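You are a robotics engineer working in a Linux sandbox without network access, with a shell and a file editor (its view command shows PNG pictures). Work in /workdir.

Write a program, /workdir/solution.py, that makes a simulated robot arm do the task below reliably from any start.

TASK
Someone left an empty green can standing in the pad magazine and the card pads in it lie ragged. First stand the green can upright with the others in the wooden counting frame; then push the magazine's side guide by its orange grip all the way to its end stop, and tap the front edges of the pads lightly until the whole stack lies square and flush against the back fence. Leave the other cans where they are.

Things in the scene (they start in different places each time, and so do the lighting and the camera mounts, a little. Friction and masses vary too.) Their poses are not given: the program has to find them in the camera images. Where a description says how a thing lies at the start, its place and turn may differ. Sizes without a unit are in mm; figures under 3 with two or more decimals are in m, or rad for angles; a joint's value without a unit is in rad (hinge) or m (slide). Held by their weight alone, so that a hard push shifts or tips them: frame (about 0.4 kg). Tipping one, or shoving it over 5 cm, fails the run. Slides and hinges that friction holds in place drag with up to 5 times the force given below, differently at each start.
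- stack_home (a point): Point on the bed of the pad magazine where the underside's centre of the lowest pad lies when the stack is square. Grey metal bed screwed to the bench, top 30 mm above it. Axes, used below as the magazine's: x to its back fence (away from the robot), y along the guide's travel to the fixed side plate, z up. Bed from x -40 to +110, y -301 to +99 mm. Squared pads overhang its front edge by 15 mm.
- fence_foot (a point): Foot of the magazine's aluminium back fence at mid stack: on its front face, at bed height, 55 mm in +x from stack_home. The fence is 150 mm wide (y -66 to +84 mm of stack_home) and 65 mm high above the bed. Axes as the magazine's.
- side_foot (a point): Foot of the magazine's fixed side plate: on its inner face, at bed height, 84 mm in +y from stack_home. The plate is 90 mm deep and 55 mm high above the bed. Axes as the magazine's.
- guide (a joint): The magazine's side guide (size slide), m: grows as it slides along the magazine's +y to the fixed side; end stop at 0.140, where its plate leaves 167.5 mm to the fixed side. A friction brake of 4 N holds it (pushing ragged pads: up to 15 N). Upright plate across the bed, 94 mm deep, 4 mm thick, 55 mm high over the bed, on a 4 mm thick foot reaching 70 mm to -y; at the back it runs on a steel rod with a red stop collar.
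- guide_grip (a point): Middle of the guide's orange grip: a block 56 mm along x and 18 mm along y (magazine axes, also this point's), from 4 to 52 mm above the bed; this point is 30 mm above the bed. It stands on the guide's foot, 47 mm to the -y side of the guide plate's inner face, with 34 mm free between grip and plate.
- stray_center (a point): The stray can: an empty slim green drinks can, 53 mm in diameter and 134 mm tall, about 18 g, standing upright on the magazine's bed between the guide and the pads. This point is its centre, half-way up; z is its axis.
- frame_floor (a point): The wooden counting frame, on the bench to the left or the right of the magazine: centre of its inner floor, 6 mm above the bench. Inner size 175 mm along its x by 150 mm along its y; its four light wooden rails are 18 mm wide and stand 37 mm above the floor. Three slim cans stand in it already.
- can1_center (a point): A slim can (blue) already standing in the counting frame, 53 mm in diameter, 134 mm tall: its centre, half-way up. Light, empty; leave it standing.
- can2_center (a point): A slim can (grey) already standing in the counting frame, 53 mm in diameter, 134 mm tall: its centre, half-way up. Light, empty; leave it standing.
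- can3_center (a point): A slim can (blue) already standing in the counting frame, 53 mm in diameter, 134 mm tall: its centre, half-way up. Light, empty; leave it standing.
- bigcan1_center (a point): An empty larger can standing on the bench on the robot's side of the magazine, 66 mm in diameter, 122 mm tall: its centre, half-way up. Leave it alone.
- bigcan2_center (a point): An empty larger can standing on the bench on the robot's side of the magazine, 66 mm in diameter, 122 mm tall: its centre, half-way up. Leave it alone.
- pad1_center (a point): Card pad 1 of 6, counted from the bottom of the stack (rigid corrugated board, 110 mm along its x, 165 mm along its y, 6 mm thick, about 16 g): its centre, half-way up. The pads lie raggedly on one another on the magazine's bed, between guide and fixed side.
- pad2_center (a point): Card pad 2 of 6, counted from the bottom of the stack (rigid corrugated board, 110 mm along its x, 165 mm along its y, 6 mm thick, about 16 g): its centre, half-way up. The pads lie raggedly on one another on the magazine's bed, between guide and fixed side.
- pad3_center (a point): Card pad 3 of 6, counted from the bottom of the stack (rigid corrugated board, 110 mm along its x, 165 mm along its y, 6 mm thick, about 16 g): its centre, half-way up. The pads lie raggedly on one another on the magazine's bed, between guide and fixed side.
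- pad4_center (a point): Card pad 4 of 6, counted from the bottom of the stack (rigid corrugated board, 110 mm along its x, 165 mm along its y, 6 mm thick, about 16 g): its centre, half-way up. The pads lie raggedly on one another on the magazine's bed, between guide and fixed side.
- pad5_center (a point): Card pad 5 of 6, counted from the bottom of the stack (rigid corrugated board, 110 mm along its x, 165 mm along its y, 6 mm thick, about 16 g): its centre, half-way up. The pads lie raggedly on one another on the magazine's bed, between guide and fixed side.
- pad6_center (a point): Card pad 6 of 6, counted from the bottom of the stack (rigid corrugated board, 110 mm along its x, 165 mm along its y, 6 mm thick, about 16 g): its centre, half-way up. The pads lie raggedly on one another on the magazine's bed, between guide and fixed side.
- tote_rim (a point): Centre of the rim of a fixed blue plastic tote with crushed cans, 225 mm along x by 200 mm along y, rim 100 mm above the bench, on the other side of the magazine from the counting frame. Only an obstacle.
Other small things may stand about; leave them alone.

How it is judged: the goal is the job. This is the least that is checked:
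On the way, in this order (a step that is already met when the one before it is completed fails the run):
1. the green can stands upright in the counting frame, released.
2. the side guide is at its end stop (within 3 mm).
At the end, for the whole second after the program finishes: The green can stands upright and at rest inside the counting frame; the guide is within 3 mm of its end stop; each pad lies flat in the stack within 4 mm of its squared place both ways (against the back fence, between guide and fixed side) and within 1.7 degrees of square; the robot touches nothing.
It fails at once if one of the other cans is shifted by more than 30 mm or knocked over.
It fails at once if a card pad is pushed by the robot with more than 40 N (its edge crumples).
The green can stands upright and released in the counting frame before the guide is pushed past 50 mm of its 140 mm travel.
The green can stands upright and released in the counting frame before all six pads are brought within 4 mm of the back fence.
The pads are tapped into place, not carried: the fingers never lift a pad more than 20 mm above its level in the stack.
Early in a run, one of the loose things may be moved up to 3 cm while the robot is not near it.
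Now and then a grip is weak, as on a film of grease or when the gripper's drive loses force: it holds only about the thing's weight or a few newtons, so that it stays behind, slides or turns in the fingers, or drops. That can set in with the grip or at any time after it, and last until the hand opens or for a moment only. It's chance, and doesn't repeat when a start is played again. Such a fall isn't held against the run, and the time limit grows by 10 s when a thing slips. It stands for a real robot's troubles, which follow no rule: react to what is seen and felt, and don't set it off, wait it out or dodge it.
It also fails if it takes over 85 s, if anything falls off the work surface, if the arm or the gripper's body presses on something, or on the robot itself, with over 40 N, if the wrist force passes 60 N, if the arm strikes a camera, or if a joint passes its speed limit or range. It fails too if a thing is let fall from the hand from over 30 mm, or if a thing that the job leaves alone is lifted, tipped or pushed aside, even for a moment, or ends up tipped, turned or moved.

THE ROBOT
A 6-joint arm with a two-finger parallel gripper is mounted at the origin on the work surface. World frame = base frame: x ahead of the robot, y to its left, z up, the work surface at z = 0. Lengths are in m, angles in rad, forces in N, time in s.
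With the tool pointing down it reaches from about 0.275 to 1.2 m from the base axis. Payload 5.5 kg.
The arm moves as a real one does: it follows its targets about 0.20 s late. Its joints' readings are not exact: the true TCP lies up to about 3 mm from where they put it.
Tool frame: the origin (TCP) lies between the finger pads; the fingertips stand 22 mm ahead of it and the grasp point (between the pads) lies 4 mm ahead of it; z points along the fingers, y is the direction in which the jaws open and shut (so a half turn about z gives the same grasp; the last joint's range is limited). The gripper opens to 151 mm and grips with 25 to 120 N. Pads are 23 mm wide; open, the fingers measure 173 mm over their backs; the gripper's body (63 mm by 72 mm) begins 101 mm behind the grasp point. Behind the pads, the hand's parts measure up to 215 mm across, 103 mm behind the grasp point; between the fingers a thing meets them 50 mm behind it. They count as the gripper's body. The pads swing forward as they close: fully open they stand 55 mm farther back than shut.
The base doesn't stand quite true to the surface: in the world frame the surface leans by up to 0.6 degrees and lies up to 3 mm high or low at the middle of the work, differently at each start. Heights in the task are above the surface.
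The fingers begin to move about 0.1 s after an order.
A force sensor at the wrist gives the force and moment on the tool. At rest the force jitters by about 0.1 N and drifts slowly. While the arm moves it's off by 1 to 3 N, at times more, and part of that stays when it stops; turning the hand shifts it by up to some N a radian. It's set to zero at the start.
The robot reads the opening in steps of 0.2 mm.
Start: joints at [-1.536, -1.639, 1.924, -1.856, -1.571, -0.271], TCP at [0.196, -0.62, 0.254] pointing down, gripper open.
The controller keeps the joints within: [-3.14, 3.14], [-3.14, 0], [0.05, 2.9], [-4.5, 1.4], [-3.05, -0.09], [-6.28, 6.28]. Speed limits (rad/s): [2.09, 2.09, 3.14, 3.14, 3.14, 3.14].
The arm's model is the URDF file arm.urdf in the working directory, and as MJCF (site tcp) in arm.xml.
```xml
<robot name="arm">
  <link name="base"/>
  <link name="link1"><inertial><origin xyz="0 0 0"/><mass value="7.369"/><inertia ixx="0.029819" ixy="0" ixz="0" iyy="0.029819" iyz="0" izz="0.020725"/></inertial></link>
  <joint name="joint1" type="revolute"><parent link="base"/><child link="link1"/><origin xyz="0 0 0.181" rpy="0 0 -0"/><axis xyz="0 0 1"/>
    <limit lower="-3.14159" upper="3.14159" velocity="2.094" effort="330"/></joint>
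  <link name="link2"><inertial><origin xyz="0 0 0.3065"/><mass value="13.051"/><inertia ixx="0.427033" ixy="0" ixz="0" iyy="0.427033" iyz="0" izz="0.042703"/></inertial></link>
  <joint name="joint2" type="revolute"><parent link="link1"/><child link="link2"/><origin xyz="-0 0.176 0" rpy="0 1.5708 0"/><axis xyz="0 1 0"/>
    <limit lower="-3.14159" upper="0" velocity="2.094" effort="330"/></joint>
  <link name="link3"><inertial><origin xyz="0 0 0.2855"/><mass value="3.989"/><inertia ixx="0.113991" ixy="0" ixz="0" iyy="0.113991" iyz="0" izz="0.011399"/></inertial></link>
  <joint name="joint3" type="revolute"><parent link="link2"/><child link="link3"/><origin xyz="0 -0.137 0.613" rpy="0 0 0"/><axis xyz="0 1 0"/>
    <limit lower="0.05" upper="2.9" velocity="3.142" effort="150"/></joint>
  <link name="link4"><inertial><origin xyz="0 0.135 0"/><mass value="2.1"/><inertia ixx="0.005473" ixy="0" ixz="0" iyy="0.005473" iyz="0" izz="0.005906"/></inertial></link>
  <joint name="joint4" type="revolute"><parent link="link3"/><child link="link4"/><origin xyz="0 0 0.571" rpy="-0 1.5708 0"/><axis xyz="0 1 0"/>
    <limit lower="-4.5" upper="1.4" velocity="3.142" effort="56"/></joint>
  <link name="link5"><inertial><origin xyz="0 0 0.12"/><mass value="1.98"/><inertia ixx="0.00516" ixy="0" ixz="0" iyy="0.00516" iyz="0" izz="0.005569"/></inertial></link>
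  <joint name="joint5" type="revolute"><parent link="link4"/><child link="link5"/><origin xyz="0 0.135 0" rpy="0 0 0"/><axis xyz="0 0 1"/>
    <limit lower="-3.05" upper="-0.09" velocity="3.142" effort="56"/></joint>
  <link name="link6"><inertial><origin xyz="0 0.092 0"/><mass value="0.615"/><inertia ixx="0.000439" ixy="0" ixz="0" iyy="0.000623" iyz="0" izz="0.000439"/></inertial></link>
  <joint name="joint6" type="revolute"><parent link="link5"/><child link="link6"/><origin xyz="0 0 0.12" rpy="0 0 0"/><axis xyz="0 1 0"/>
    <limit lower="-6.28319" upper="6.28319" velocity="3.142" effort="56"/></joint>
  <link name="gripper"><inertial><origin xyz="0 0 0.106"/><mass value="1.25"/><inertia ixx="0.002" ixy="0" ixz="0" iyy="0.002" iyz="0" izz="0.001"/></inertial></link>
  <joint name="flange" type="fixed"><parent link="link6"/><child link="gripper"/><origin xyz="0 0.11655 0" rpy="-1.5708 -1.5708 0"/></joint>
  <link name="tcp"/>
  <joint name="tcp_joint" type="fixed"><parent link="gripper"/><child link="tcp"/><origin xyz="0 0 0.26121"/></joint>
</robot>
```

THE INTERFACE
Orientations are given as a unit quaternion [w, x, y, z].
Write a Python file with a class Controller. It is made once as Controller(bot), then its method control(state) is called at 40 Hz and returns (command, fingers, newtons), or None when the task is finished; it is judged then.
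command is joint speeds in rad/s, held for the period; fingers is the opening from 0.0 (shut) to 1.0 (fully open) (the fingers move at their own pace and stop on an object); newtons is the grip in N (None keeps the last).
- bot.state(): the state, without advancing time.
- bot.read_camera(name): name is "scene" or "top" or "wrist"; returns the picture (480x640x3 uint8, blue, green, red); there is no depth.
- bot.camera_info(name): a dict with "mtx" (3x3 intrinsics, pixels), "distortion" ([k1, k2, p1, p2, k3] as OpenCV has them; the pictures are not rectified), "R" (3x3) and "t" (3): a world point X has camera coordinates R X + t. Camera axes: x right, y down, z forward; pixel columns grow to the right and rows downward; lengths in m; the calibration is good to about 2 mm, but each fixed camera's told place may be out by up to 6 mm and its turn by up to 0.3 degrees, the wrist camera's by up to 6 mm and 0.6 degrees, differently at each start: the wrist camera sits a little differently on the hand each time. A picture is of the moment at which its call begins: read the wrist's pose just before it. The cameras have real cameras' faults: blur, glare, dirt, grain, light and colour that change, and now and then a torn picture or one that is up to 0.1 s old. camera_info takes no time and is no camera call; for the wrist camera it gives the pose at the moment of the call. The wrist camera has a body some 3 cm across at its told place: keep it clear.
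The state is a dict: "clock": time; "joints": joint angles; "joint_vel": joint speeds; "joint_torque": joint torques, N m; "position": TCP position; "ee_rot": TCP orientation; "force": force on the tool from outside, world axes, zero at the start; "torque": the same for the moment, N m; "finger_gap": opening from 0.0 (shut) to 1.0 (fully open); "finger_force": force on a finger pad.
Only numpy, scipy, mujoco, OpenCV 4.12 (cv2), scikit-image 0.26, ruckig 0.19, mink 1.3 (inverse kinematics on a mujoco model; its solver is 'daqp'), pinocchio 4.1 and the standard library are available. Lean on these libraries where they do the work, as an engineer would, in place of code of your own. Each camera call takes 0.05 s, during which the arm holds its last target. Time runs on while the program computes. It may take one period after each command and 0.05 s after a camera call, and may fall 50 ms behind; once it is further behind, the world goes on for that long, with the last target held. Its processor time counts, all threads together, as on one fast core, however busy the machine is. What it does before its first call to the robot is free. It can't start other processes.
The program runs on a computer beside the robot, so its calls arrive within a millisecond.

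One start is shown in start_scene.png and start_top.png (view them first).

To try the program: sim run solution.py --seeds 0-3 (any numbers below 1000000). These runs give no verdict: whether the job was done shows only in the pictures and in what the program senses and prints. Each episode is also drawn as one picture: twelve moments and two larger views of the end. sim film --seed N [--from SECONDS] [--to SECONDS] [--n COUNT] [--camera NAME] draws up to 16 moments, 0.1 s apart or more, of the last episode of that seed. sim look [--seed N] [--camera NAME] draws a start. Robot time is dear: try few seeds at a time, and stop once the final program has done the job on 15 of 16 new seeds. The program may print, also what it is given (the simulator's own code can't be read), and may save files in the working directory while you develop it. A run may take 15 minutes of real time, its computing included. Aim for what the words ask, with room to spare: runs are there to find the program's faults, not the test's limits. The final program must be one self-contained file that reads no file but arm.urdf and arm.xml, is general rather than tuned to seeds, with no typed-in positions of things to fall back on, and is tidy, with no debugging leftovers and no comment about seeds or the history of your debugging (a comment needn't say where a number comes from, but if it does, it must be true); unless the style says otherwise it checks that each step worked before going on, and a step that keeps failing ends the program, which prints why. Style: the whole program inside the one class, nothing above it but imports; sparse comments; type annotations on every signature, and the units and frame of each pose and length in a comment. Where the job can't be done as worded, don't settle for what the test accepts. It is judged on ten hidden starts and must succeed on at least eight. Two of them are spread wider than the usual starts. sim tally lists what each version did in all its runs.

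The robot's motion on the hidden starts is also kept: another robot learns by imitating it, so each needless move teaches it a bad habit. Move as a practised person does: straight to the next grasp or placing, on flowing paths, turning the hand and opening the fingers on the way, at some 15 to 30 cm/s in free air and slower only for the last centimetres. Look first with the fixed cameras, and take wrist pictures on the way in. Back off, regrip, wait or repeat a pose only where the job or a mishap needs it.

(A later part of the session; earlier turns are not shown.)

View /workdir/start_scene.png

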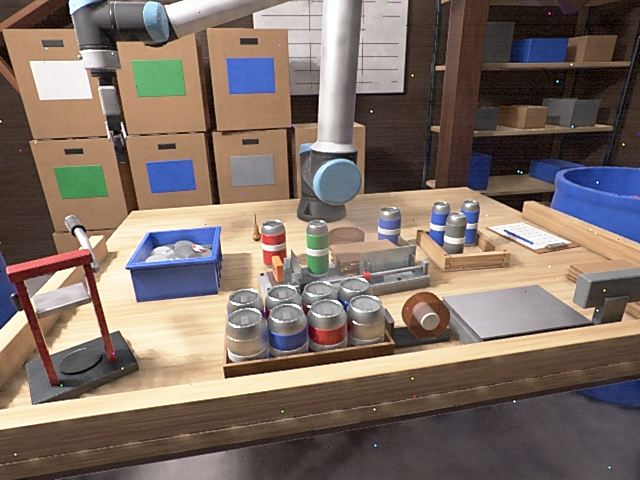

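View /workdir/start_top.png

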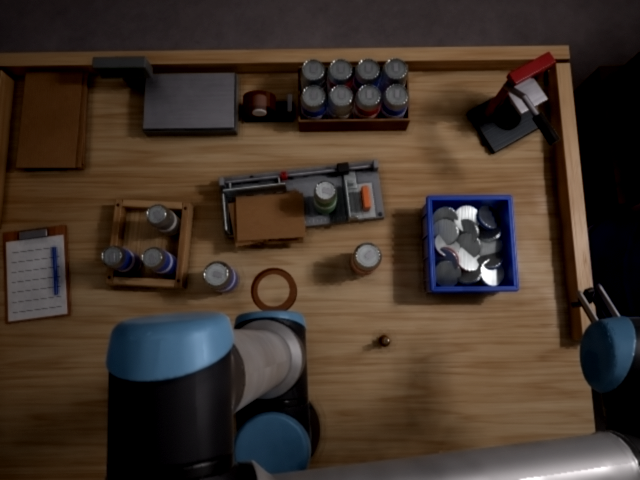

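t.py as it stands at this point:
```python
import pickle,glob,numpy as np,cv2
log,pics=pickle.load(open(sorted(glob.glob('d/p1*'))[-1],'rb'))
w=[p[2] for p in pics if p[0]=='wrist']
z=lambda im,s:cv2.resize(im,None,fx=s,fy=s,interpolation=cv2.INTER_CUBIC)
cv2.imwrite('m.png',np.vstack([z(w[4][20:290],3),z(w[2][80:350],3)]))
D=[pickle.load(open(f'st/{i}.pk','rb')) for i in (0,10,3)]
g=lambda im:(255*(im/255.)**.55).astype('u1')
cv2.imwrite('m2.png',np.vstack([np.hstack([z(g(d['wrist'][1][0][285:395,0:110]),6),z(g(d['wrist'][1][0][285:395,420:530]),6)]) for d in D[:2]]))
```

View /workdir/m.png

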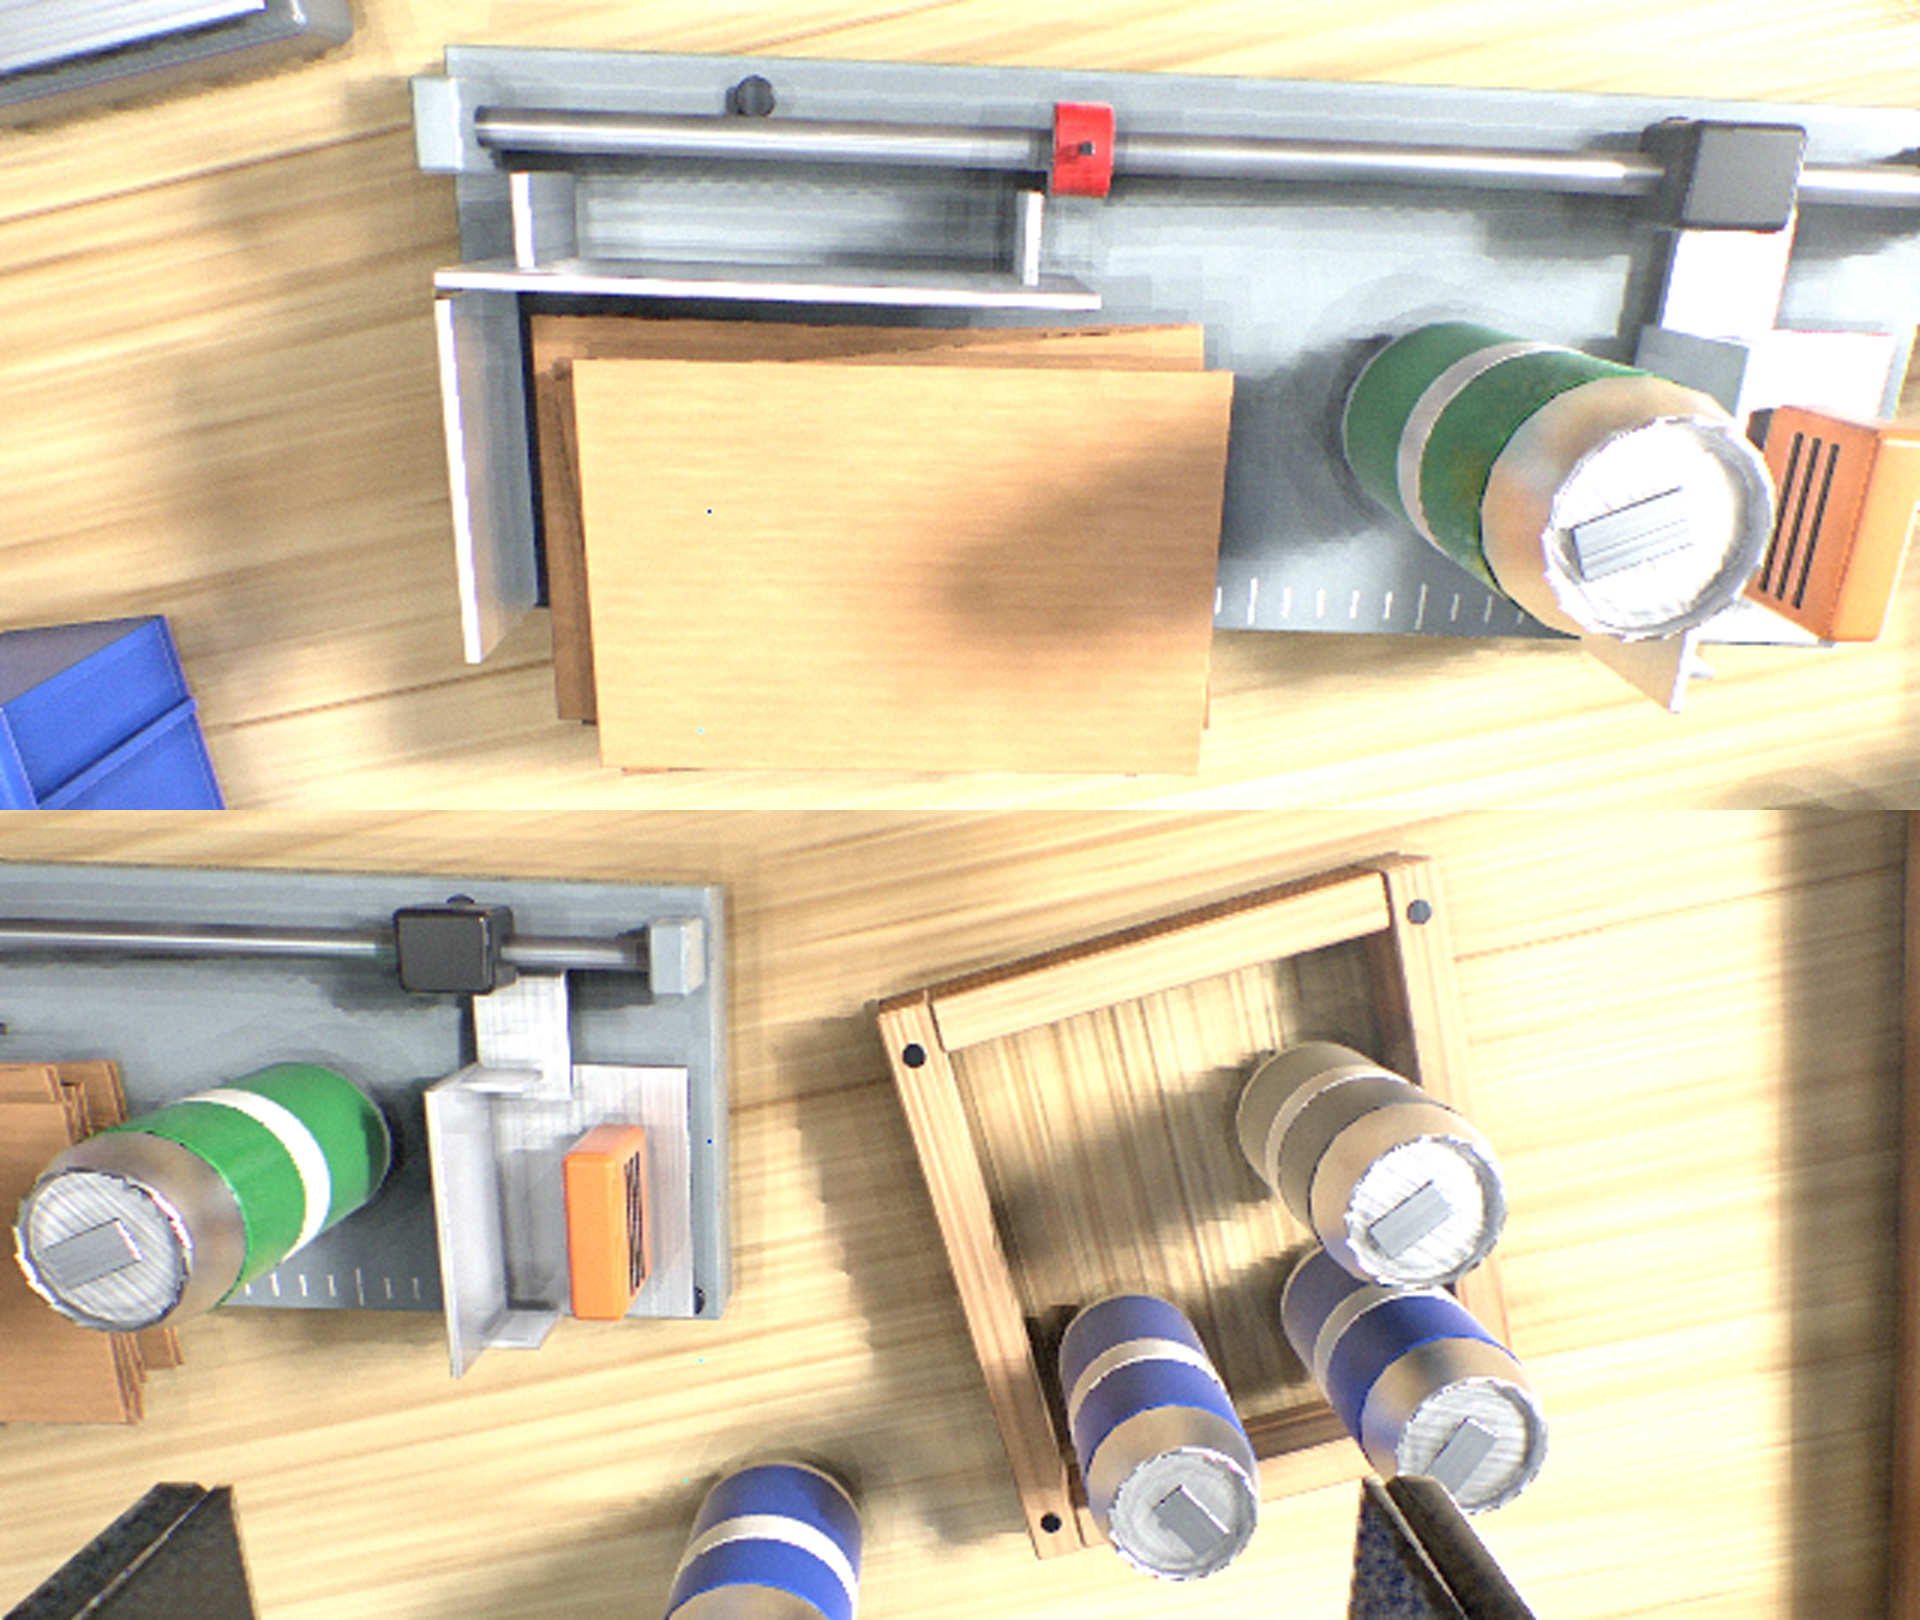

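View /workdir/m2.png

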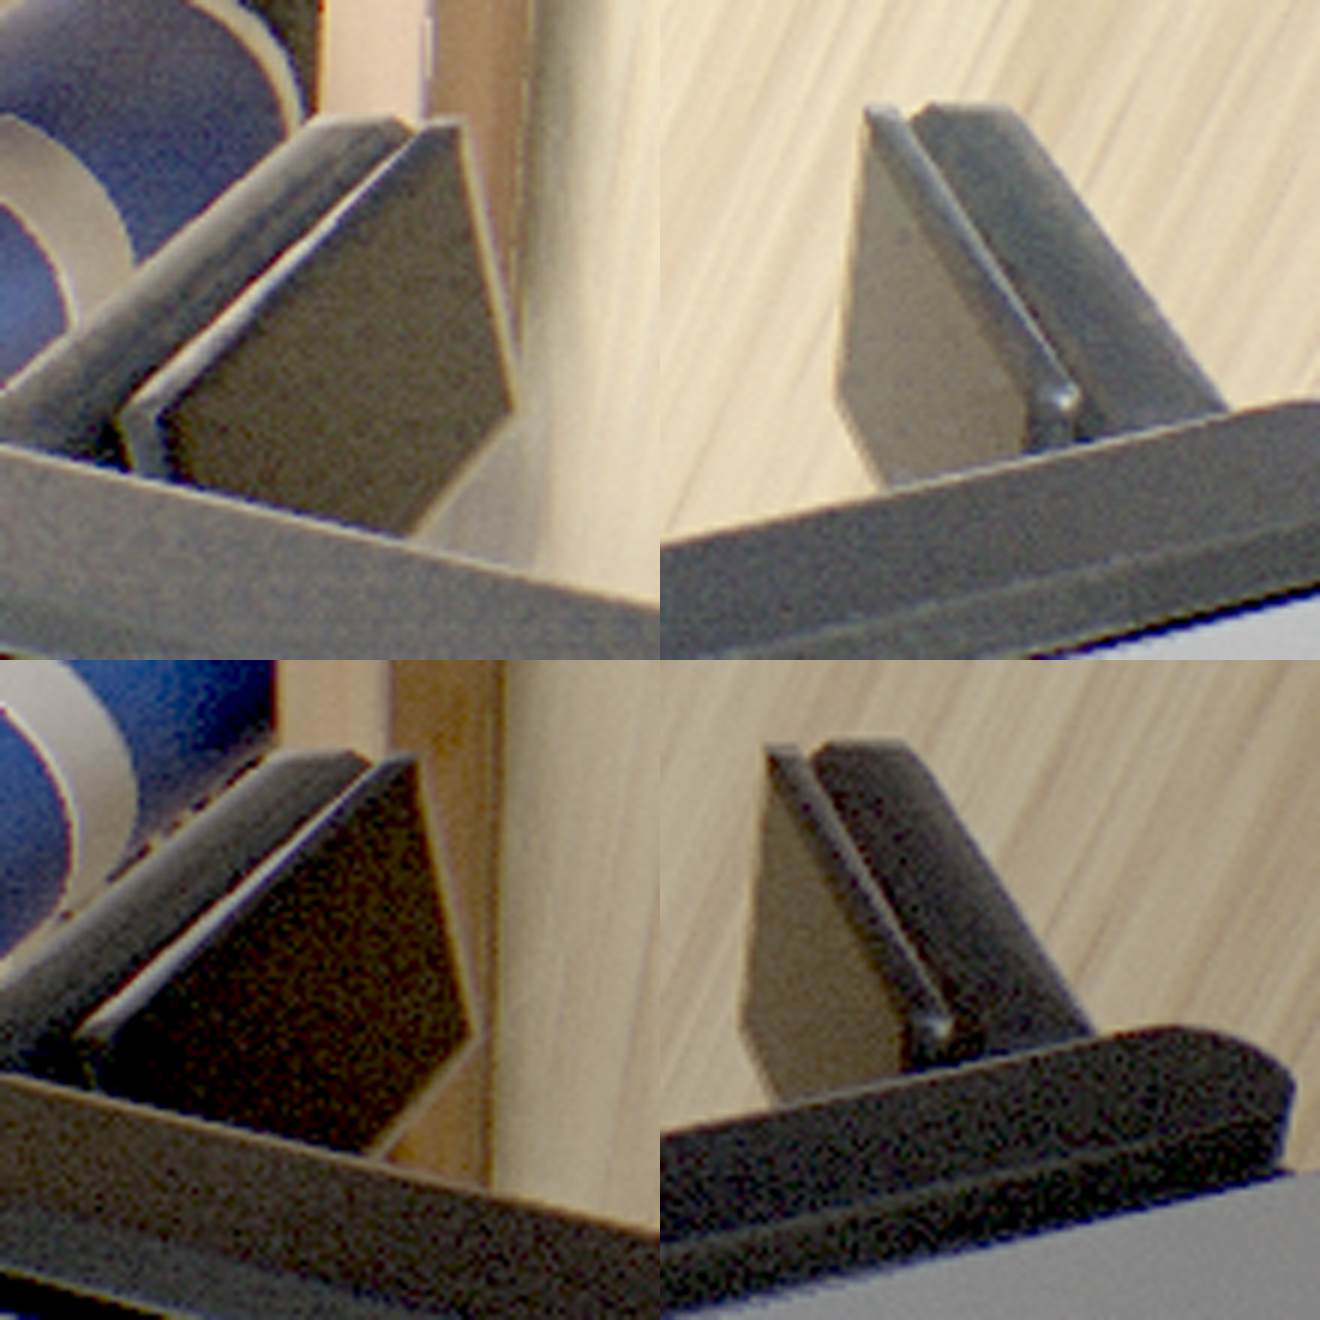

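```bash
cd /workdir; cat > v.py <<'E'
import numpy as np, cv2, pickle, itertools, time
from types import SimpleNamespace as NS
from scipy.spatial.transform import Rotation as Ro
np.set_printoptions(precision=4,suppress=True,linewidth=160)
cv2.setNumThreads(1)
def tool(st):
    T=np.eye(4); T[:3,:3]=Ro.from_quat(st['ee_rot'],scalar_first=True).as_matrix(); T[:3,3]=st['position']; return T
def view(info,im,corr=None,st=None):
    im=cv2.undistort(im,info['mtx'],info['distortion'])
    f=cv2.GaussianBlur(np.sqrt(im.astype('f4')+4),(0,0),0.8)
    gx=cv2.Sobel(f,-1,1,0); gy=cv2.Sobel(f,-1,0,1)
    one=np.ones((1,3),'f4')
    xx,yy,xy=[cv2.transform(a*b,one) for a,b in((gx,gx),(gy,gy),(gx,gy))]
    e=xx+yy
    loc=cv2.GaussianBlur(e,(0,0),3)
    norm=np.sqrt((e+1e-6)*(loc+3*np.median(e[::5,::5])+0.05))
    F=np.dstack([(yy-xx)/norm,-2*xy/norm])
    E=np.eye(4);E[:3,:3]=info['R'];E[:3,3]=info['t']
    if corr is not None:
        T=tool(st); C=np.eye(4);C[:3,3]=corr[:3];C[:3,:3]=Ro.from_euler('z',corr[3]).as_matrix()
        E=E@T@C@np.linalg.inv(T)
    return NS(im=im,P=info['mtx']@E[:3],eye=np.linalg.inv(E)[:3,3],F=[F,cv2.GaussianBlur(F,(0,0),1.2)*1.3,cv2.GaussianBlur(F,(0,0),2.5)*2],f=info['mtx'][0,0])
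def edges(lines,step):
    out=[]
    for l in lines:
        l=np.array(l,float)
        for a,b in zip(l[:-1],l[1:]):
            n=max(1,round(np.linalg.norm(b-a)/step)); p=np.linspace(a,b,n+1); out+=list(zip(p[:-1],p[1:]))
    return np.array(out)/1e3
def mats(p):
    T=np.zeros((len(p),4,4));c,s=np.cos(p[:,3]),np.sin(p[:,3])
    T[:,0,0]=T[:,1,1]=c;T[:,1,0]=s;T[:,0,1]=-s;T[:,2,2]=T[:,3,3]=1;T[:,:3,3]=p[:,:3];return T
def resp(v,m,T,lev):
    A=(v.P@T).astype('f4')
    h=np.vstack([m.reshape(-1,3).T,np.ones(2*len(m))]).astype('f4')
    a=A@np.ascontiguousarray(h[:,::2]);b=A@np.ascontiguousarray(h[:,1::2])
    ua,va,ub,vb=a[:,0]/a[:,2],a[:,1]/a[:,2],b[:,0]/b[:,2],b[:,1]/b[:,2]
    s=cv2.remap(v.F[lev],(ua+ub)/2,(va+vb)/2,cv2.INTER_LINEAR)
    du,dv=ub-ua,vb-va
    return (s[...,0]*(du*du-dv*dv)+s[...,1]*2*du*dv)/(du*du+dv*dv+1e-6)
def face(v,p):
    p=p.copy();p[:,3]=np.arctan2(v.eye[1]-p[:,1],v.eye[0]-p[:,0]);return p
def score(vs,m,p,lev,round_=False):
    return np.concatenate([np.mean([resp(v,m,mats(face(v,c) if round_ else c),lev).mean(1) for v in vs],0) for c in np.array_split(p,len(p)//1000+1)])
def fit(vs,m,guess,reach,step,round_=False,keep=4):
    reach=np.array(reach,float);step=np.array(step,float)*(reach>0)
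    ax=[np.arange(-round(r/s),round(r/s)+1)*s if s else [0] for r,s in zip(reach,step)]
    p=guess+np.stack(np.meshgrid(*ax),-1).reshape(-1,4)
    s=score(vs,m,p,2,round_)
    o=np.argsort(-s)[:keep]; best=p[o]
    nb=np.array(list(itertools.product(*[(0,-1,1) if s else (0,) for s in step])))
    for k,lev in((.6,1),(.4,1),(.25,0),(.15,0),(.08,0),(.04,0)):
        p=(best[:,None]+nb*step*k)
        s=score(vs,m,p.reshape(-1,4),lev,round_).reshape(len(p),-1)
        best=p[np.arange(len(p)),s.argmax(1)]; s=s.max(1)
        if lev==0: best=best[[s.argmax()]]
    return best[0],s.max()
def draw(v,m,p,S=3,round_=False,im=None,col=(0,0,255)):
    if im is None: im=cv2.resize(v.im,None,fx=S,fy=S,interpolation=cv2.INTER_CUBIC)
    p=np.array([p],float); T=mats(face(v,p) if round_ else p)[0] if p.ndim==2 else p[0]
    a=(m.mean(1)@(v.P@T)[:,:3].T+(v.P@T)[:,3]); uv=(a[:,:2]/a[:,2:]+.5)*S-.5
    for u in uv: cv2.circle(im,tuple(int(round(x)) for x in u),2 if S>2 else 1,col,-1)
    return im
def grid(l,n):
    l=l+[l[0]*0]*(-len(l)%n)
    return np.vstack([np.hstack(l[i:i+n]) for i in range(0,len(l),n)])
FING=edges([l for s in(1,-1) for l in([(11.5,s*84,-33),(11.5,s*75.5,-33),(-11.5,s*75.5,-33),(-11.5,s*75.5,-47)],[(10.7,s*85.7,-35),(10.7,s*85.7,-63)])],1.5)
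def calib(info,im,st):
    v=view(info,im); v.P=v.P@tool(st)
    return v,fit([v],FING,np.zeros(4),[.0075,.0075,.006,.012],[.0015,.0015,.003,.012])
E
cat > t.py <<'E'
from v import *
o=[];R=[]
for i in range(24):
    d=pickle.load(open(f'st/{i}.pk','rb'))
    t=time.time();v,(p,s)=calib(d['wrist'][0],d['wrist'][1][0],d['state']);t=time.time()-t
    v2,(p2,s2)=calib(d['wrist'][0],d['wrist'][1][1],d['state'])
    print(i,p*1e3,round(s,2),(p2-p)*1e3,round(t,3));R.append(p)
    im=draw(v,FING,p); o.append(np.hstack([im[840:1170,:330],im[840:1170,1260:1590]]))
print(np.mean(R,0),np.std(R,0))
cv2.imwrite('m.png',grid(o[:12],3))
E
python t.py
```

View /workdir/m.png

```text
0 [-1.845  1.5   -4.38  -7.2  ] 1.36 [0. 0. 0. 0.] 0.044
1 [-1.185 -4.005 -2.88  -4.32 ] 1.26 [ 0.  0.  0. -0.] 0.033
2 [-3.795  1.5   -0.51   3.72 ] 1.44 [-0.045  0.    -0.03   0.   ] 0.025
3 [ 1.125  0.27  -4.08  -6.12 ] 1.3 [0. 0. 0. 0.] 0.024
4 [  1.17   0.33   3.21 -11.16] 1.25 [0. 0. 0. 0.] 0.039
5 [4.98 1.71 1.2  2.04] 1.25 [ 0.015 -0.045  0.     0.24 ] 0.04
6 [ 1.335  1.935 -6.42  -2.28 ] 1.32 [0.   0.   0.   0.12] 0.043
7 [  0.255  -1.275  -3.21  -11.52 ] 1.22 [0.   0.06 0.   0.  ] 0.042
8 [-0.705 -1.335 -2.22   4.32 ] 1.15 [ 0.06 -0.06 -0.12  0.  ] 0.037
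9 [ 1.2    2.685 -3.    -3.48 ] 1.33 [-0.12  0.   -0.12 -2.28] 0.041
10 [ -3.12  -3.9    0.69 -13.32] 1.23 [ 0.06  0.06 -0.12  0.48] 0.037
11 [-4.395  2.52   0.33  -0.72 ] 1.33 [ 0.015 -0.015  0.12   0.48 ] 0.04
12 [ 3.   -0.6  -5.31 -5.28] 1.25 [ 0.    0.   -0.03  0.  ] 0.042
13 [ 1.11  3.54 -3.99 -0.48] 1.29 [-0.075  0.     0.12  -0.48 ] 0.041
14 [-1.23   1.245 -3.12  -2.64 ] 1.34 [ 0.    -0.015  0.    -0.   ] 0.043
15 [ 1.995 -5.475 -5.67  -1.68 ] 1.25 [ 0.  0. -0.  0.] 0.044
16 [-2.1  -0.6  -4.8   0.96] 1.38 [ 0.    0.   -0.12 -0.96] 0.036
17 [ 4.605 -0.315 -4.8    4.68 ] 1.26 [0.   0.   0.12 0.  ] 0.039
18 [-2.325  1.065 -6.    -1.2  ] 1.3 [0.06 0.   0.   0.48] 0.041
19 [-0.315 -2.94  -1.68   1.44 ] 1.29 [0. 0. 0. 0.] 0.038
20 [ 0.9    0.315 -4.11  -8.64 ] 1.26 [0. 0. 0. 0.] 0.033
21 [ 3.105  0.9   -2.58   3.96 ] 1.35 [ 0.03  0.   -0.09 -0.12] 0.036
22 [-1.5    1.335  0.42  -8.52 ] 1.29 [0. 0. 0. 0.] 0.036
23 [-0.36  1.11 -6.51  0.24] 1.34 [0. 0. 0. 0.] 0.038
[ 0.0001  0.0001 -0.0029 -0.0028] [0.0024 0.0022 0.0026 0.0051]
```

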